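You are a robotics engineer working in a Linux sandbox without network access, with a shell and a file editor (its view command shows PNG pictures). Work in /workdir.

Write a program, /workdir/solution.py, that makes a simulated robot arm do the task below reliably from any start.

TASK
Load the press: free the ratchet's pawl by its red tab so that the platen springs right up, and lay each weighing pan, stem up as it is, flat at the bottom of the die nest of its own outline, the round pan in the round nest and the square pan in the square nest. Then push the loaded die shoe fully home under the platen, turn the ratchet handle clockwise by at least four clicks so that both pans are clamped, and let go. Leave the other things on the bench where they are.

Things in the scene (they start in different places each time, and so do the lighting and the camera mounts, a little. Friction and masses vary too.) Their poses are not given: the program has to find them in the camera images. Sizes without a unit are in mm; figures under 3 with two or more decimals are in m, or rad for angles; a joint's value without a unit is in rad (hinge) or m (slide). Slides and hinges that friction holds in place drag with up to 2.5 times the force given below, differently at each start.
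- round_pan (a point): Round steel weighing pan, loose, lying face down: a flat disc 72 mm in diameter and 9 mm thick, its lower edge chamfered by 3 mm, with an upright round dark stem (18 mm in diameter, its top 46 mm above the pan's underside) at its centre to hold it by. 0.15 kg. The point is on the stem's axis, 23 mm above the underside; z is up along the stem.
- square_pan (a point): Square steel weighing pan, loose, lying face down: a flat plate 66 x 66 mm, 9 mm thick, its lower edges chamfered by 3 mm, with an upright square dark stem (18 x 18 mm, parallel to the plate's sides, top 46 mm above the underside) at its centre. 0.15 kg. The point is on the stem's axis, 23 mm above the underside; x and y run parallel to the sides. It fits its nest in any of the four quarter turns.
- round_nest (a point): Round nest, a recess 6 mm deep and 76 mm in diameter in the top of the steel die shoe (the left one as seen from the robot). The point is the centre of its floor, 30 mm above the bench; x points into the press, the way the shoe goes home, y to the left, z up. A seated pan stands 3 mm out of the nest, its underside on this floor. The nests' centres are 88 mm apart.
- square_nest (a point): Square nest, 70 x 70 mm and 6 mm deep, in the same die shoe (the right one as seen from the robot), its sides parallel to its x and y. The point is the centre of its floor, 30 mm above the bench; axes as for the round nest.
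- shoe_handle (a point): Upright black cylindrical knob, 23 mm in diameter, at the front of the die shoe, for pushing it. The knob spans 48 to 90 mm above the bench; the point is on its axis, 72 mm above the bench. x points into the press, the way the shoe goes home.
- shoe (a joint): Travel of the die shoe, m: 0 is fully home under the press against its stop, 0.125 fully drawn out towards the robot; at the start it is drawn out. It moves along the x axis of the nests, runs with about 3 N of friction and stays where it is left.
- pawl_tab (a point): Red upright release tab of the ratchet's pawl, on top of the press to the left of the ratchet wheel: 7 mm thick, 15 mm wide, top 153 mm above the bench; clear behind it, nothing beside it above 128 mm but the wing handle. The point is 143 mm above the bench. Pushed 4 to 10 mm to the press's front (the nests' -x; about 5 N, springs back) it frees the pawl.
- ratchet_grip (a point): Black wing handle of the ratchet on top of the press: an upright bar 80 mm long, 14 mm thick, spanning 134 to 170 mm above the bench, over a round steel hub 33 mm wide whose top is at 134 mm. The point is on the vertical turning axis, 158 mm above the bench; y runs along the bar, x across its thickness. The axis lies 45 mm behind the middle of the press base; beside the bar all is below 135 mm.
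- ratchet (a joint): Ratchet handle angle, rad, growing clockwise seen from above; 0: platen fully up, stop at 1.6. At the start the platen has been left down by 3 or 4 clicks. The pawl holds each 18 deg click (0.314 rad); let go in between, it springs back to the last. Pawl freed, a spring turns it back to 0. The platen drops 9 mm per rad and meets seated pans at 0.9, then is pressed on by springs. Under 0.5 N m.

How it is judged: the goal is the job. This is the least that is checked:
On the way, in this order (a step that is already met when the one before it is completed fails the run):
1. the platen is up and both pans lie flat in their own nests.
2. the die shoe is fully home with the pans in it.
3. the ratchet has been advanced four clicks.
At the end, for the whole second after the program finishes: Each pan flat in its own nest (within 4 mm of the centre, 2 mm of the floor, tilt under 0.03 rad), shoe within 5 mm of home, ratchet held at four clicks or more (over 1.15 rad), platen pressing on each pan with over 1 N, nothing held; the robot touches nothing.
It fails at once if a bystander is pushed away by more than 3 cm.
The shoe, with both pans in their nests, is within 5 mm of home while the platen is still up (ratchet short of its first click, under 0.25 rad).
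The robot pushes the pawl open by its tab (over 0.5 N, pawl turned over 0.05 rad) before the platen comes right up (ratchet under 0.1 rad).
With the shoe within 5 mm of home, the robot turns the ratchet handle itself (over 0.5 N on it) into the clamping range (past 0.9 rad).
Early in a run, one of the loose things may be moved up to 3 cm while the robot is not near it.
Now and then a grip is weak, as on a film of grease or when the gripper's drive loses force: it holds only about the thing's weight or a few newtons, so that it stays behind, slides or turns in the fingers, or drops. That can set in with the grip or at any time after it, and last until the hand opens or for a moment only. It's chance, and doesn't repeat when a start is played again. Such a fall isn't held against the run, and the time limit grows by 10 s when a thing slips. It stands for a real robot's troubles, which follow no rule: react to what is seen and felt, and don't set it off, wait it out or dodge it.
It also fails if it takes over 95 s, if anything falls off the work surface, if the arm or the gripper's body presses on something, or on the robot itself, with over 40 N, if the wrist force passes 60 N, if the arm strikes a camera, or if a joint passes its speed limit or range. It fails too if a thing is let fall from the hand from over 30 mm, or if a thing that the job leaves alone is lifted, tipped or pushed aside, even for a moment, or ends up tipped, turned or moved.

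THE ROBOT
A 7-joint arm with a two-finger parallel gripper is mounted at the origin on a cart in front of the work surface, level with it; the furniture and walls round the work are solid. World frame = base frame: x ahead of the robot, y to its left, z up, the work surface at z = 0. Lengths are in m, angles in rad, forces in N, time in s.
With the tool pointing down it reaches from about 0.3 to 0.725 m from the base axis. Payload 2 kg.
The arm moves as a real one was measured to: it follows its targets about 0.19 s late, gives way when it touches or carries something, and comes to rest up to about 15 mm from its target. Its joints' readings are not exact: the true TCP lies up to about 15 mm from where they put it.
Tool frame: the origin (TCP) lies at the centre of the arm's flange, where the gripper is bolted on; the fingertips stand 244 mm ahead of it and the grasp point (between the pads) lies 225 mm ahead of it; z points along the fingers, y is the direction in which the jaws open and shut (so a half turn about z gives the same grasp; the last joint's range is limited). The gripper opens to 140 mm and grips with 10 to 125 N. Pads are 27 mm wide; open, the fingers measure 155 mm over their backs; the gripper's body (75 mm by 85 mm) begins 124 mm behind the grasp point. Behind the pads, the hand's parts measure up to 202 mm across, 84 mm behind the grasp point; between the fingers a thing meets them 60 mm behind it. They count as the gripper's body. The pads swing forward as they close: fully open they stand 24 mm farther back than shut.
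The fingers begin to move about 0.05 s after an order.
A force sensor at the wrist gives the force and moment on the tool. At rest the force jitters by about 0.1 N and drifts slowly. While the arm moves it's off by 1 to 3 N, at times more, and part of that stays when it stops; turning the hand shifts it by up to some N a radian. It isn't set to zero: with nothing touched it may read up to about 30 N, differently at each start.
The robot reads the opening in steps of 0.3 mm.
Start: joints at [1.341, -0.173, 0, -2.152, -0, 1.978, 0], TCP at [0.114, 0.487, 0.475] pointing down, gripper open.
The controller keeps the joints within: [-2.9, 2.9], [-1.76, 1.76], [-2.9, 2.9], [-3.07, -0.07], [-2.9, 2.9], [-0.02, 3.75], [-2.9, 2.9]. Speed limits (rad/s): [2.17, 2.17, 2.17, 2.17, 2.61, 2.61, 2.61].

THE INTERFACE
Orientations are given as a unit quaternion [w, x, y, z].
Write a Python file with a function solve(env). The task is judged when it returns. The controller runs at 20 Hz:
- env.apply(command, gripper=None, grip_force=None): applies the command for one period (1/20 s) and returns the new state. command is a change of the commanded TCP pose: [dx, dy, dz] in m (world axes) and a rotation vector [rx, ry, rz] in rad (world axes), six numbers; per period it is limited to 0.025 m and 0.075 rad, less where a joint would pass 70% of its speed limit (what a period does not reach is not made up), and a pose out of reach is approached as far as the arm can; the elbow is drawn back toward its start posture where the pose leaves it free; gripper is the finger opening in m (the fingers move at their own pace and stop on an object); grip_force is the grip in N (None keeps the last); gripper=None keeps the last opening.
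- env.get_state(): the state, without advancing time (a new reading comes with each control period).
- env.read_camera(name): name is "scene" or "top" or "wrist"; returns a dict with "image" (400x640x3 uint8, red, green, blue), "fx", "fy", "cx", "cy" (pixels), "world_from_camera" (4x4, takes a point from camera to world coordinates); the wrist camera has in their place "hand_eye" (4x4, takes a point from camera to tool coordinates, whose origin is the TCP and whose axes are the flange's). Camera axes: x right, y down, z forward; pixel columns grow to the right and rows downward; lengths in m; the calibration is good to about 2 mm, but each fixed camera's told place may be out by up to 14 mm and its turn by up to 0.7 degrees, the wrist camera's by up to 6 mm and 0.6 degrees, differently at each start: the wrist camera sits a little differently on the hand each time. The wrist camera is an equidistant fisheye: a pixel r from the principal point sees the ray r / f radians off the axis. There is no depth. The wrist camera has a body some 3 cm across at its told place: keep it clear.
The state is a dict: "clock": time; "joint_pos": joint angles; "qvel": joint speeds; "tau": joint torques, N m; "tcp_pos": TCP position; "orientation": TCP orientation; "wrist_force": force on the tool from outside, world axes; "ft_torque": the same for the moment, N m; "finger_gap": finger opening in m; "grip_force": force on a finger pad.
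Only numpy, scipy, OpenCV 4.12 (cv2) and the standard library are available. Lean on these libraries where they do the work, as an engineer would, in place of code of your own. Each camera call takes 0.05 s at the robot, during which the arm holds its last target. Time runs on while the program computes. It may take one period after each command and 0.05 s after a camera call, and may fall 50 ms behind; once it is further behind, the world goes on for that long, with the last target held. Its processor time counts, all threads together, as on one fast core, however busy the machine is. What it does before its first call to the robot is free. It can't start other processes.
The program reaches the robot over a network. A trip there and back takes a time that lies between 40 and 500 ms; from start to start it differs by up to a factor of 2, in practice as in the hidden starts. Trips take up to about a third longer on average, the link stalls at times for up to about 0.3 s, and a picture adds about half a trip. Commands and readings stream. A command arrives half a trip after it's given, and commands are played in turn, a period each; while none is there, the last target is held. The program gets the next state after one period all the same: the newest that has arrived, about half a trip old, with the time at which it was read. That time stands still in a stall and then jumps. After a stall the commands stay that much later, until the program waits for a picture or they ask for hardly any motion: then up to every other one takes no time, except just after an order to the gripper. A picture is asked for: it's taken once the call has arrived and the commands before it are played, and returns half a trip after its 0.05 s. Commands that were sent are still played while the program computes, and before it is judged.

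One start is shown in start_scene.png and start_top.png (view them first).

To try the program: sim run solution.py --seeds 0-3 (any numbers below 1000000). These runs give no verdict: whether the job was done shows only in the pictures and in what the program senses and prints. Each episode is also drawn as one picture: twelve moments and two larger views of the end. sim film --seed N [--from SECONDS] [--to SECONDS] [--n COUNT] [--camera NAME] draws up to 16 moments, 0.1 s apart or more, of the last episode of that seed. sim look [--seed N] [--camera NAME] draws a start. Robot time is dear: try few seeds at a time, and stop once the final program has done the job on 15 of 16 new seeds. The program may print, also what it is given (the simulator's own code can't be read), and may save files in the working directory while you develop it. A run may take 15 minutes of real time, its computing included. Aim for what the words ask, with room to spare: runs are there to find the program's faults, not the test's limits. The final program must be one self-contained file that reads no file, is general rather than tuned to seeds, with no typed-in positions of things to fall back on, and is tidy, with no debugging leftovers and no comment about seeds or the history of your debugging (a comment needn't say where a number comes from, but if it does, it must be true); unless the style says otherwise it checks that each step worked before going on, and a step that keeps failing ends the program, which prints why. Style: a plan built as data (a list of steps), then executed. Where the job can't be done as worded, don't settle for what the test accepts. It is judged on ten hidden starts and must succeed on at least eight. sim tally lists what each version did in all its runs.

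```bash
cd /workdir; ls -la; sim --help; sim run --help; sim look --help; sim film --help; nproc; python3 -V
```

View /workdir/start_scene.png

View /workdir/start_top.png

```text
total 656
drwxr-xr-x  3 agent agent   4096 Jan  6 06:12 .
drwxr-xr-x 23 root  root    4096 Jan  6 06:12 ..
drwxr-xr-x  2 agent agent   4096 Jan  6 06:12 pics
-rw-r--r--  1 agent agent 374716 Jan  1  1970 start_scene.png
-rw-r--r--  1 agent agent 280633 Jan  1  1970 start_top.png
usage: sim [-h] {run,look,film,tally} ...

positional arguments:
  {run,look,film,tally}

options:
  -h, --help            show this help message and exit
usage: sim run [-h] [--seeds SEEDS] [--film] program

positional arguments:
  program

options:
  -h, --help     show this help message and exit
  --seeds SEEDS
  --film
usage: sim look [-h] [--seed SEED] [--camera CAMERA]

options:
  -h, --help       show this help message and exit
  --seed SEED
  --camera CAMERA
usage: sim film [-h] [--seed SEED] [--from START] [--to STOP] [--n N]
                [--camera CAMERA]

options:
  -h, --help       show this help message and exit
  --seed SEED
  --from START
  --to STOP
  --n N
  --camera CAMERA
4
Python 3.13.15
```

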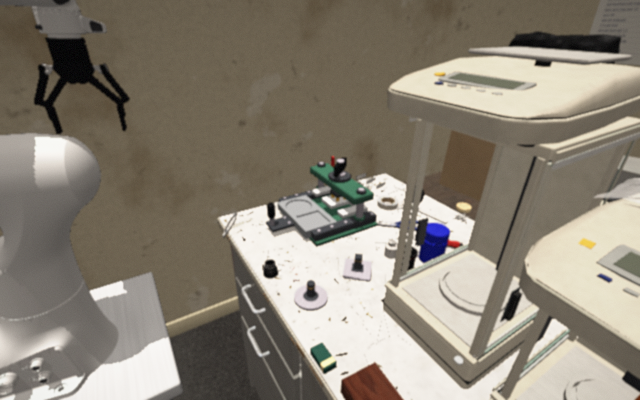

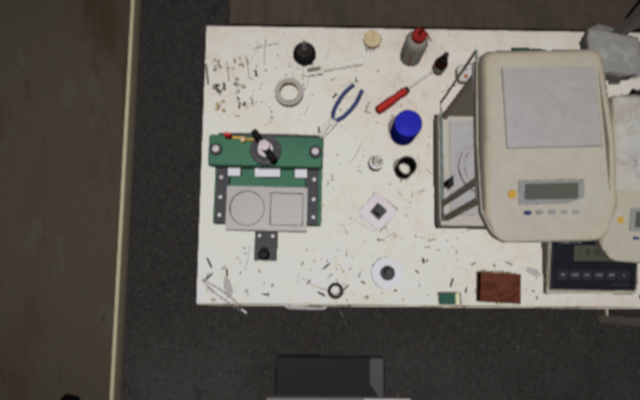

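```bash
cd /workdir; ls pics; for s in 1 2 3 4 5 6; do sim look --seed $s --camera top; done; sim look --seed 1 --camera wrist; sim look --seed 1; sim tally; ls pics
```

```text
picture: /workdir/pics/look_1.png
picture: /workdir/pics/look_2.png
picture: /workdir/pics/look_3.png
picture: /workdir/pics/look_4.png
picture: /workdir/pics/look_5.png
picture: /workdir/pics/look_6.png
picture: /workdir/pics/look_7.png
picture: /workdir/pics/look_8.png
no runs yet
look_1.png
look_2.png
look_3.png
look_4.png
look_5.png
look_6.png
look_7.png
look_8.png
```

```bash
cd /workdir; python3 -c "
import cv2,numpy as np
I=[cv2.imread(f'pics/look_{i}.png') for i in range(1,9)]
print([i.shape for i in I])
cv2.imwrite('m.png',np.vstack([np.hstack(I[k:k+2]) for k in (0,2,4,6)]))"
```

View /workdir/m.png

```text
[(400, 640, 3), (400, 640, 3), (400, 640, 3), (400, 640, 3), (400, 640, 3), (400, 640, 3), (400, 640, 3), (400, 640, 3)]
```

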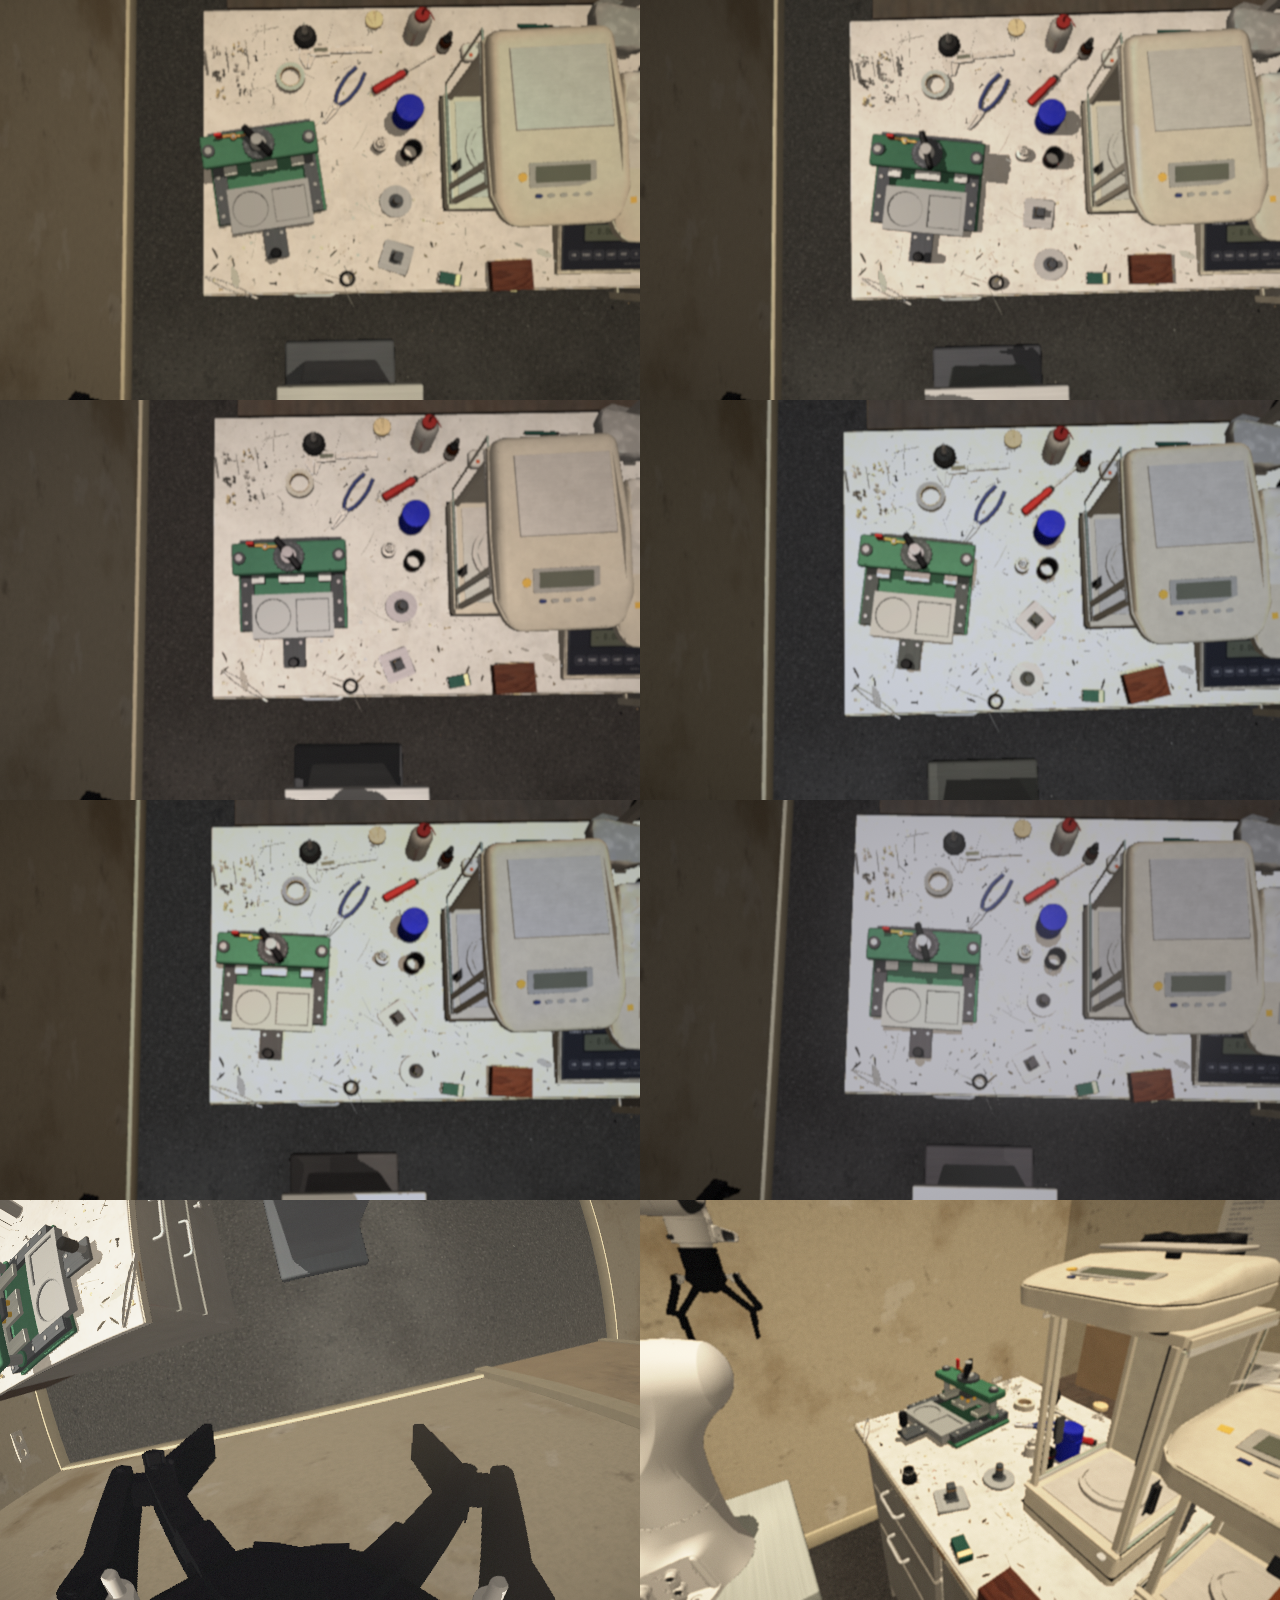

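```bash
cd /workdir; mkdir -p d; cat > p0.py <<'E'
import numpy as np, pickle, time
def solve(env):
    np.set_printoptions(precision=4,suppress=True)
    print(env.get_state())
    o={}
    for n in ('scene','top','wrist'):
        c=env.read_camera(n); o[n]=c
        print(n,{k:v for k,v in c.items() if k!='image'}, env.get_state()['clock'])
    for i in range(12):
        s=env.apply([0,0,0,0,0,0],gripper=0.0); print(s['clock'],s['finger_gap'])
    pickle.dump(o,open('d/p0.pkl','wb'))
E
sim run p0.py --seeds 1
```

```text
seed 1: ran (2.29 s)
  peaks (forces smoothed over 0.04 s; joint_speed as a share of its limit): {'wrist_N': 0.38, 'joint_speed': 0.0}
  printed:
    {'clock': 0.0, 'joint_pos': array([ 1.341 , -0.1743, -0.0004, -2.151 ,  0.    ,  1.9786, -0.    ]), 'qvel': array([-0.002 , -0.0005,  0.0022,  0.0027,  0.0014,  0.0017,  0.0009]), 'tau': array([  0.028 , -25.1723,  -0.1093,  23.6997,   0.6771,   2.484 ,
            -0.0413]), 'tcp_pos': array([0.1141, 0.4868, 0.4759]), 'orientation': array([-0.0006,  0.7836,  0.6212,  0.0007]), 'wrist_force': array([  2.0739, -13.3365,  -6.0346]), 'ft_torque': array([-0.1562,  0.0302, -0.1359]), 'grip_force': 0.0, 'finger_gap': 0.139988}
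    scene {'fx': 333.6299760620212, 'fy': 333.6299760620212, 'cx': 324.3508696329048, 'cy': 201.84117782724496, 'world_from_camera': array([[ 0.8374, -0.2522,  0.485 ,  0.1672],
           [-0.5466, -0.3807,  0.7458, -0.5709],
           [-0.0034, -0.8896, -0.4567,  0.5048],
           [ 0.    ,  0.    ,  0.    ,  1.    ]])} 0.1
    top {'fx': 636.9326003264804, 'fy': 636.9326003264804, 'cx': 324.47090785786514, 'cy': 202.05325655742658, 'world_from_camera': array([[-0.0189, -0.9945,  0.1029,  0.3956],
           [-0.9998,  0.0189, -0.0013,  0.067 ],
           [-0.0006, -0.1029, -0.9947,  1.4174],
           [ 0.    ,  0.    ,  0.    ,  1.    ]])} 0.2167
    wrist {'fx': 309.70691628693146, 'fy': 309.70691628693146, 'cx': 322.07855700310205, 'cy': 198.52392204626054, 'hand_eye': array([[-0.0003,  0.9757,  0.2192, -0.0723],
           [-1.    , -0.0001, -0.0009, -0.0026],
           [-0.0008, -0.2192,  0.9757,  0.0189],
           [ 0.    ,  0.    ,  0.    ,  1.    ]])} 0.3333
    0.3833 0.139988
    0.4333 0.139988
    0.4833 0.130192
    0.5417 0.115656
    0.5917 0.103016
    0.6333 0.09258799999999999
    0.6833 0.080264
    0.7333 0.06762399999999999
    0.7833 0.055299999999999995
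    0.8333 0.04266
    0.8833 0.030019999999999998
    0.9333 0.017696
seed 1 drawn, picture: /workdir/pics/film_1_1.png
1 run
```

```bash
cd /workdir; cat > p1.py <<'E'
import numpy as np, pickle, time, cv2, os
from scipy.spatial.transform import Rotation as Ro
def down(y): return Ro.from_euler('z',y)*Ro.from_euler('x',np.pi)
def rot(s): return Ro.from_quat(np.roll(s['orientation'],-1))
def solve(env):
    np.set_printoptions(precision=4,suppress=True)
    s=env.get_state(); C=[s['tcp_pos'].copy(),rot(s)]; log=[]; shots=[]
    fixed={n:env.read_camera(n) for n in('top','scene')}
    def step(p,R,g=None):
        s=env.apply(np.r_[p-C[0],(R*C[1].inv()).as_rotvec()],gripper=g); C[:]=p,R
        log.append((p,R.as_quat(),s)); return s
    def move(p,y,g=None,v=0.3):
        p=np.array(p);R=down(y);p0,R0=C; w=(R*R0.inv()).as_rotvec()
        n=int(max(np.linalg.norm(p-p0)/v*1.6,np.linalg.norm(w)/1.0*1.6,0.5)*20)
        for i in range(1,n+1):
            a=.5-.5*np.cos(np.pi*i/n); step(p0+a*(p-p0),Ro.from_rotvec(a*w)*R0,g)
        for i in range(14): s=step(p,R)
        print(round(s['clock'],2),p,(s['tcp_pos']-p)*1e3,(rot(s)*R.inv()).as_rotvec(),s['wrist_force'],s['finger_gap'],s['grip_force'])
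        c=env.read_camera('wrist'); shots.append((c,env.get_state()))
    move([.47,.18,.48],0,0.0)
    move([.53,.19,.45],0,0.14)
    move([.52,.19,.36],0,0.14)
    move([.52,.19,.45],0,0.018)
    move([.66,.2,.45],0,0.06)
    move([.66,.2,.45],1.57,0.06)
    move([.48,-.03,.42],0,0.08)
    move([.48,-.05,.34],0,0.06)
    fixed['scene2']=env.read_camera('scene');fixed['top2']=env.read_camera('top')
    move([.48,-.05,.34],.8,0.04)
    pickle.dump((fixed,shots,log),open(f'd/p1_{len(os.listdir("d"))}.pkl','wb'))
E
sim run p1.py --seeds 1; sim run p1.py --seeds 6; ls d
cat > show.py <<'E'
import pickle,sys,cv2,numpy as np
f,sh,l=pickle.load(open(sys.argv[1],'rb'))
I=[c['image'] for c,s in sh]+[f['scene2']['image'],f['top2']['image'],f['scene']['image']]
cv2.imwrite(sys.argv[2],np.vstack([np.hstack(I[k:k+3]) for k in (0,3,6,9)])[...,::-1])
E
python3 show.py d/p1_1.pkl m.png;python3 show.py d/p1_2.pkl m2.png
```

View /workdir/m.png

View /workdir/m2.png

```text
seed 1: ran (20.86 s, 0.09 s of it while the program computed)
  peaks (forces smoothed over 0.04 s; joint_speed as a share of its limit): {'wrist_N': 2.28, 'joint_speed': 0.55}
  printed:
    3.42 [0.47 0.18 0.48] [-2.2266 -2.4587 -1.4718] [-0.0076 -0.0121  0.0185] [ -0.2976 -12.7221  -5.7586] 0.0 0.0
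    4.76 [0.53 0.19 0.45] [-2.0191 -0.9145 -1.7912] [-0.0197 -0.0003 -0.0061] [ -0.3551 -13.1898  -6.0293] 0.139988 0.0
    6.09 [0.52 0.19 0.36] [ 2.0481  0.2249 -3.6383] [-0.0235  0.0098 -0.0036] [ -0.6645 -12.902   -5.9423] 0.139988 0.0
    7.41 [0.52 0.19 0.45] [1.8808 0.3461 0.7205] [ 0.0003 -0.019  -0.0035] [ -0.5878 -13.4593  -5.8881] 0.018012 0.0
    8.95 [0.66 0.2  0.45] [-1.6889 -0.1549 -1.7964] [-0.013  -0.0215 -0.006 ] [ -0.7364 -12.949   -6.0095] 0.060039999999999996 0.0
    12.28 [0.66 0.2  0.45] [-1.7026 -0.4376 -1.0544] [ 0.0143 -0.0139 -0.0122] [  2.5394 -13.1103  -6.3379] 0.060039999999999996 0.0
    15.61 [ 0.48 -0.03  0.42] [ 6.6673 -0.7473 -1.1561] [0.007  0.0202 0.0146] [ -0.3184 -13.2133  -6.2066] 0.07994799999999999 0.0
    16.96 [ 0.48 -0.05  0.34] [ 1.1038  0.9989 -3.2994] [-0.0022  0.0171 -0.0088] [ -0.527  -13.1154  -5.8671] 0.060039999999999996 0.0
    19.29 [ 0.48 -0.05  0.34] [ 1.1526  0.9536 -3.2165] [-0.0033  0.0167 -0.0091] [  1.3751 -13.9351  -6.1974] 0.040132 0.0
seed 1 drawn, picture: /workdir/pics/film_2_1.png
1 run
seed 6: ran (21.45 s)
  peaks (forces smoothed over 0.04 s; joint_speed as a share of its limit): {'wrist_N': 2.29, 'joint_speed': 0.55}
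  printed:
    3.46 [0.47 0.18 0.48] [-2.0206 -2.7146 -1.8055] [-0.0074 -0.0114  0.0201] [-6.0812 16.6283  2.0531] 0.0 0.0
    5.01 [0.53 0.19 0.45] [-2.0029 -0.9142 -1.7889] [-0.0197 -0.0003 -0.0061] [-6.4984 16.7209  2.0186] 0.139988 0.0
    6.33 [0.52 0.19 0.36] [ 2.0457  0.2188 -3.6391] [-0.0235  0.0098 -0.0036] [-6.3552 16.9026  2.1098] 0.139988 0.0
    7.67 [0.52 0.19 0.45] [1.9214 0.3639 0.7287] [ 0.0002 -0.0189 -0.0035] [-6.0772 16.4697  2.0842] 0.018012 0.0
    9.2 [0.66 0.2  0.45] [-1.7268 -0.1677 -1.7737] [-0.0131 -0.0215 -0.006 ] [-6.4785 16.3389  2.2326] 0.060039999999999996 0.0
    12.53 [0.66 0.2  0.45] [-1.8674 -0.0327 -1.0085] [ 0.0146 -0.0138 -0.0125] [-8.1068 18.6635  2.2286] 0.060039999999999996 0.0
    15.97 [ 0.48 -0.03  0.42] [ 6.6267 -0.9638 -1.103 ] [0.0081 0.0202 0.0147] [-6.0733 17.0571  1.9969] 0.07994799999999999 0.0
    17.54 [ 0.48 -0.05  0.34] [ 1.1035  0.9054 -3.2807] [-0.002   0.0171 -0.009 ] [-6.542  16.8481  2.0007] 0.060039999999999996 0.0
    20.0 [ 0.48 -0.05  0.34] [ 1.1621  0.955  -3.1825] [-0.0034  0.0167 -0.0091] [-6.4781 18.1043  2.4645] 0.040132 0.0
seed 6 drawn, picture: /workdir/pics/film_3_6.png
1 run
p0.pkl
p1_1.pkl
p1_2.pkl
```

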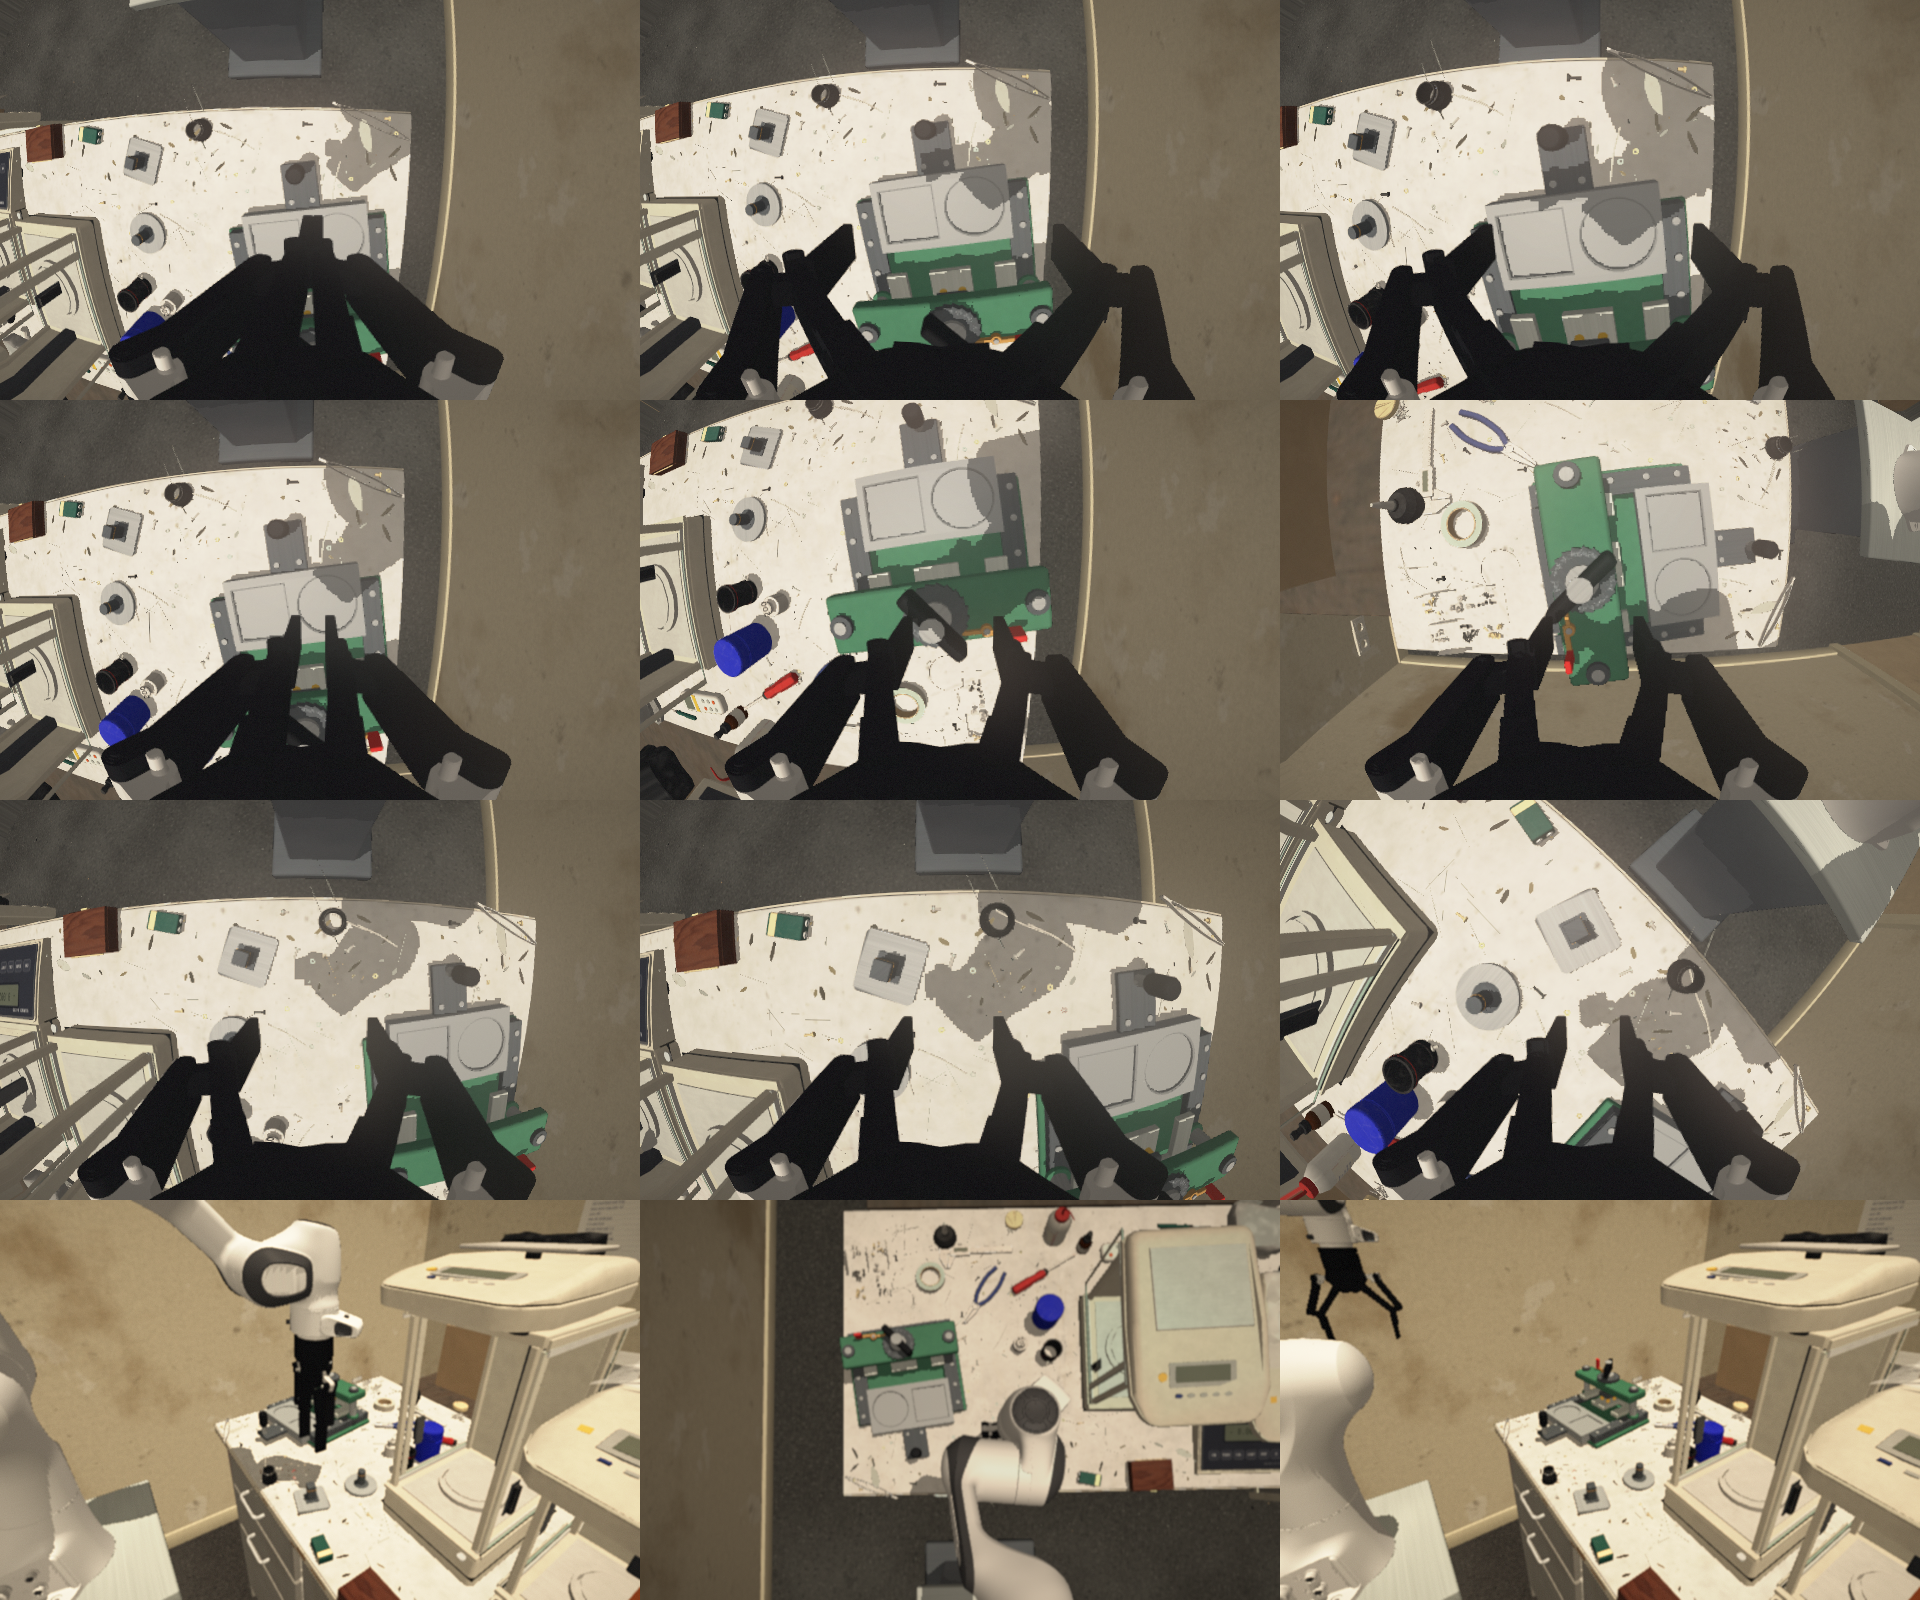

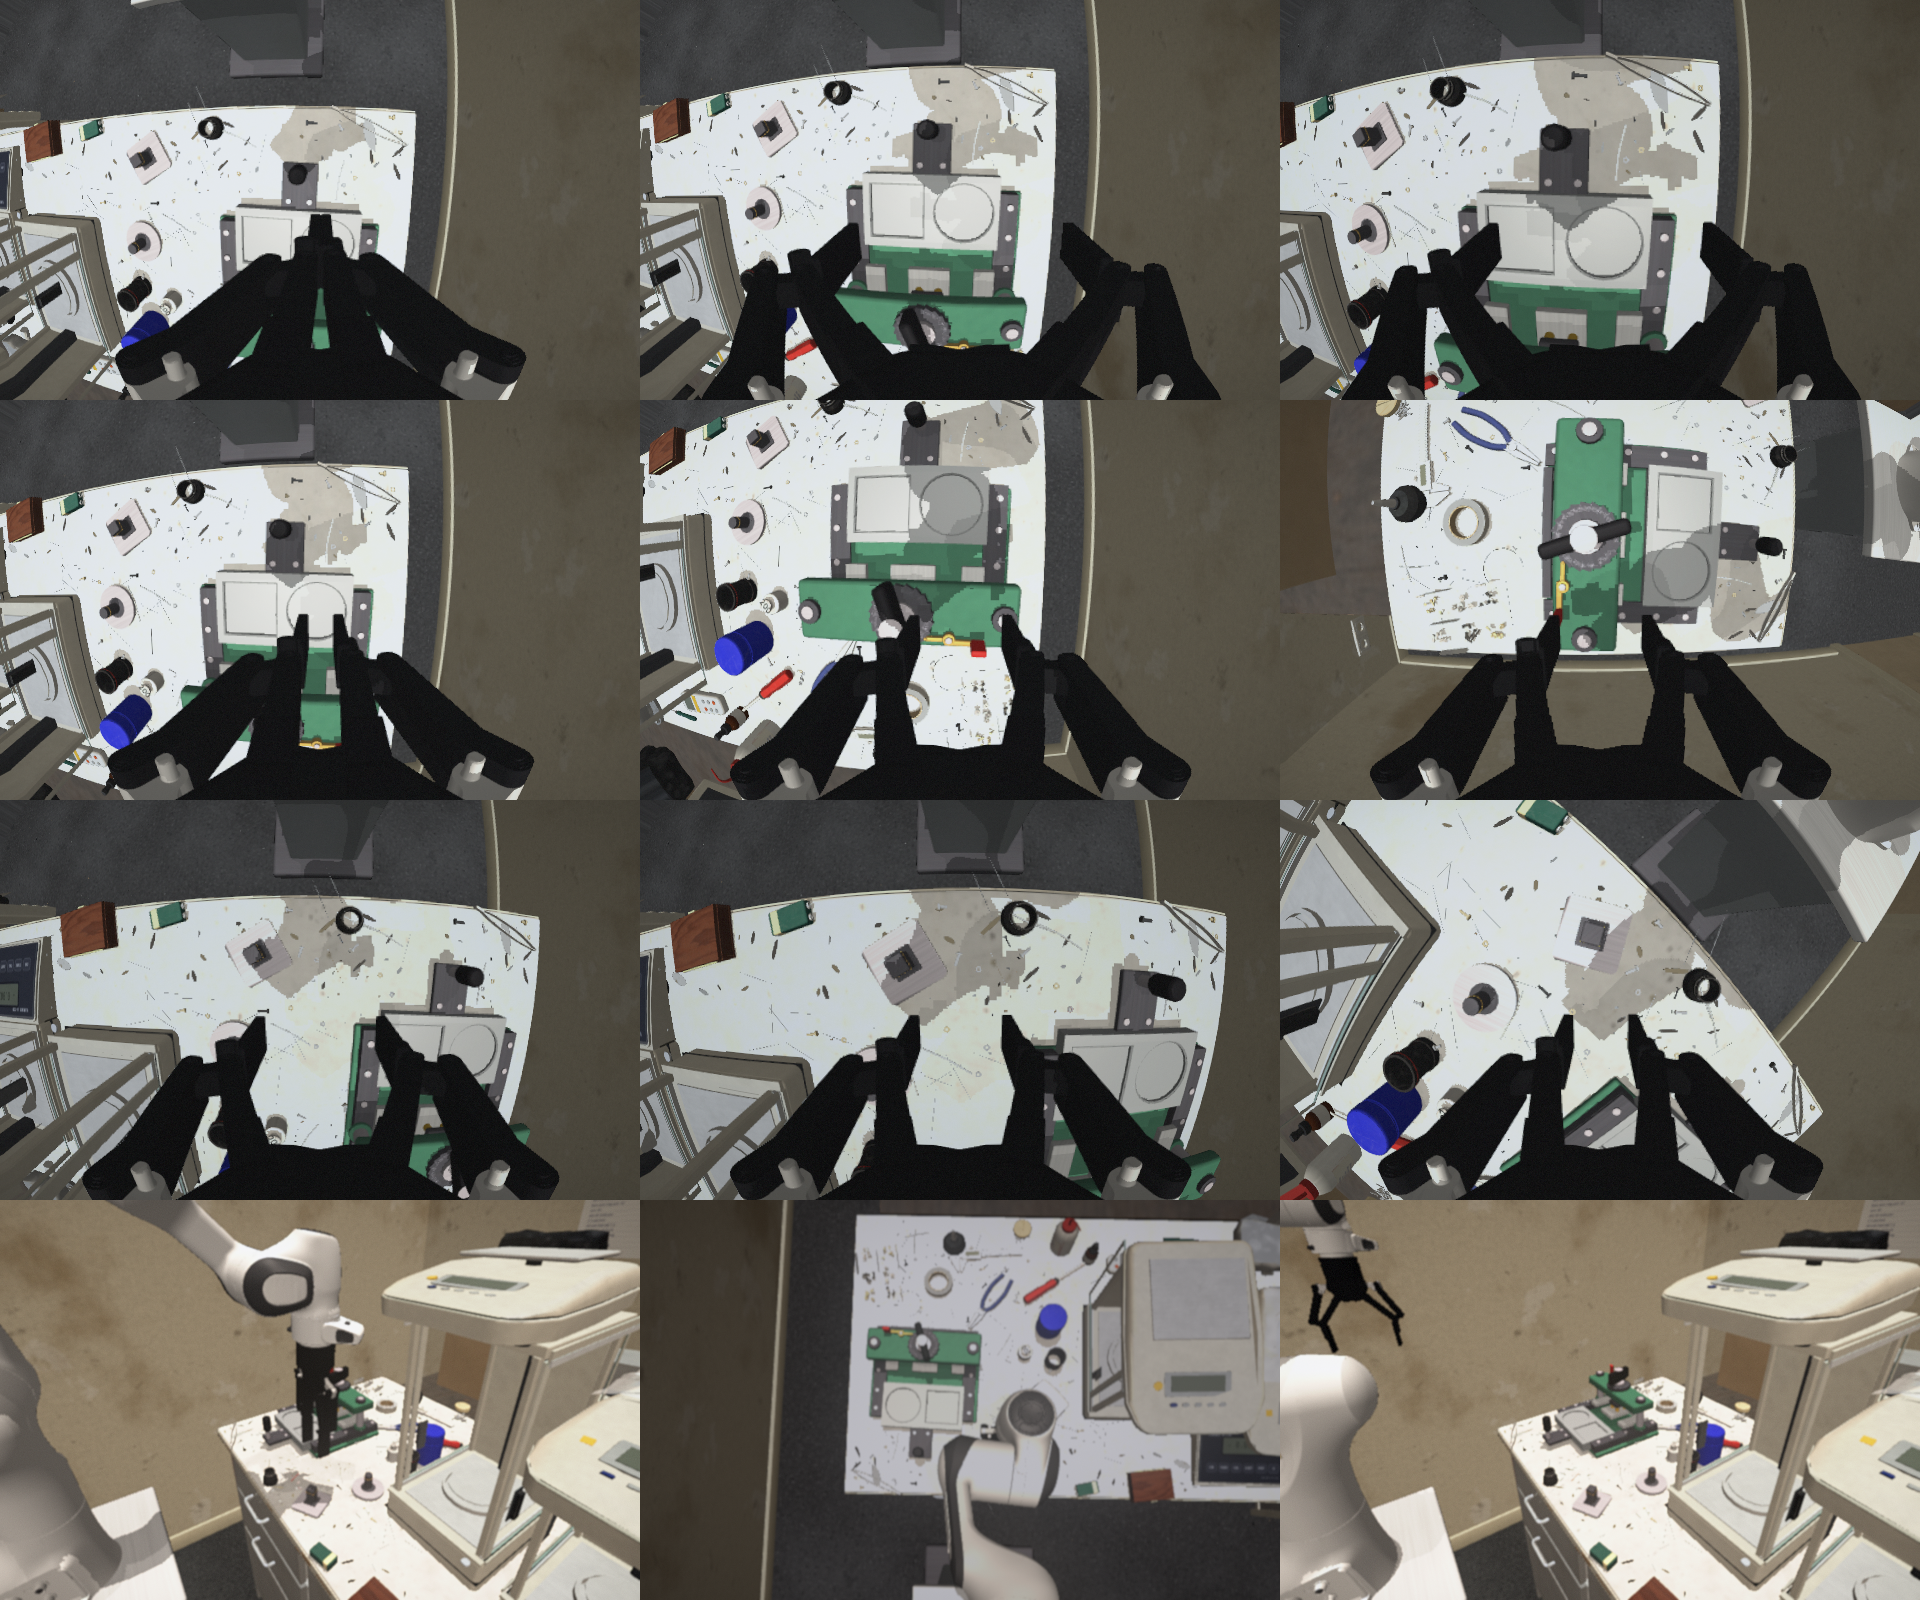

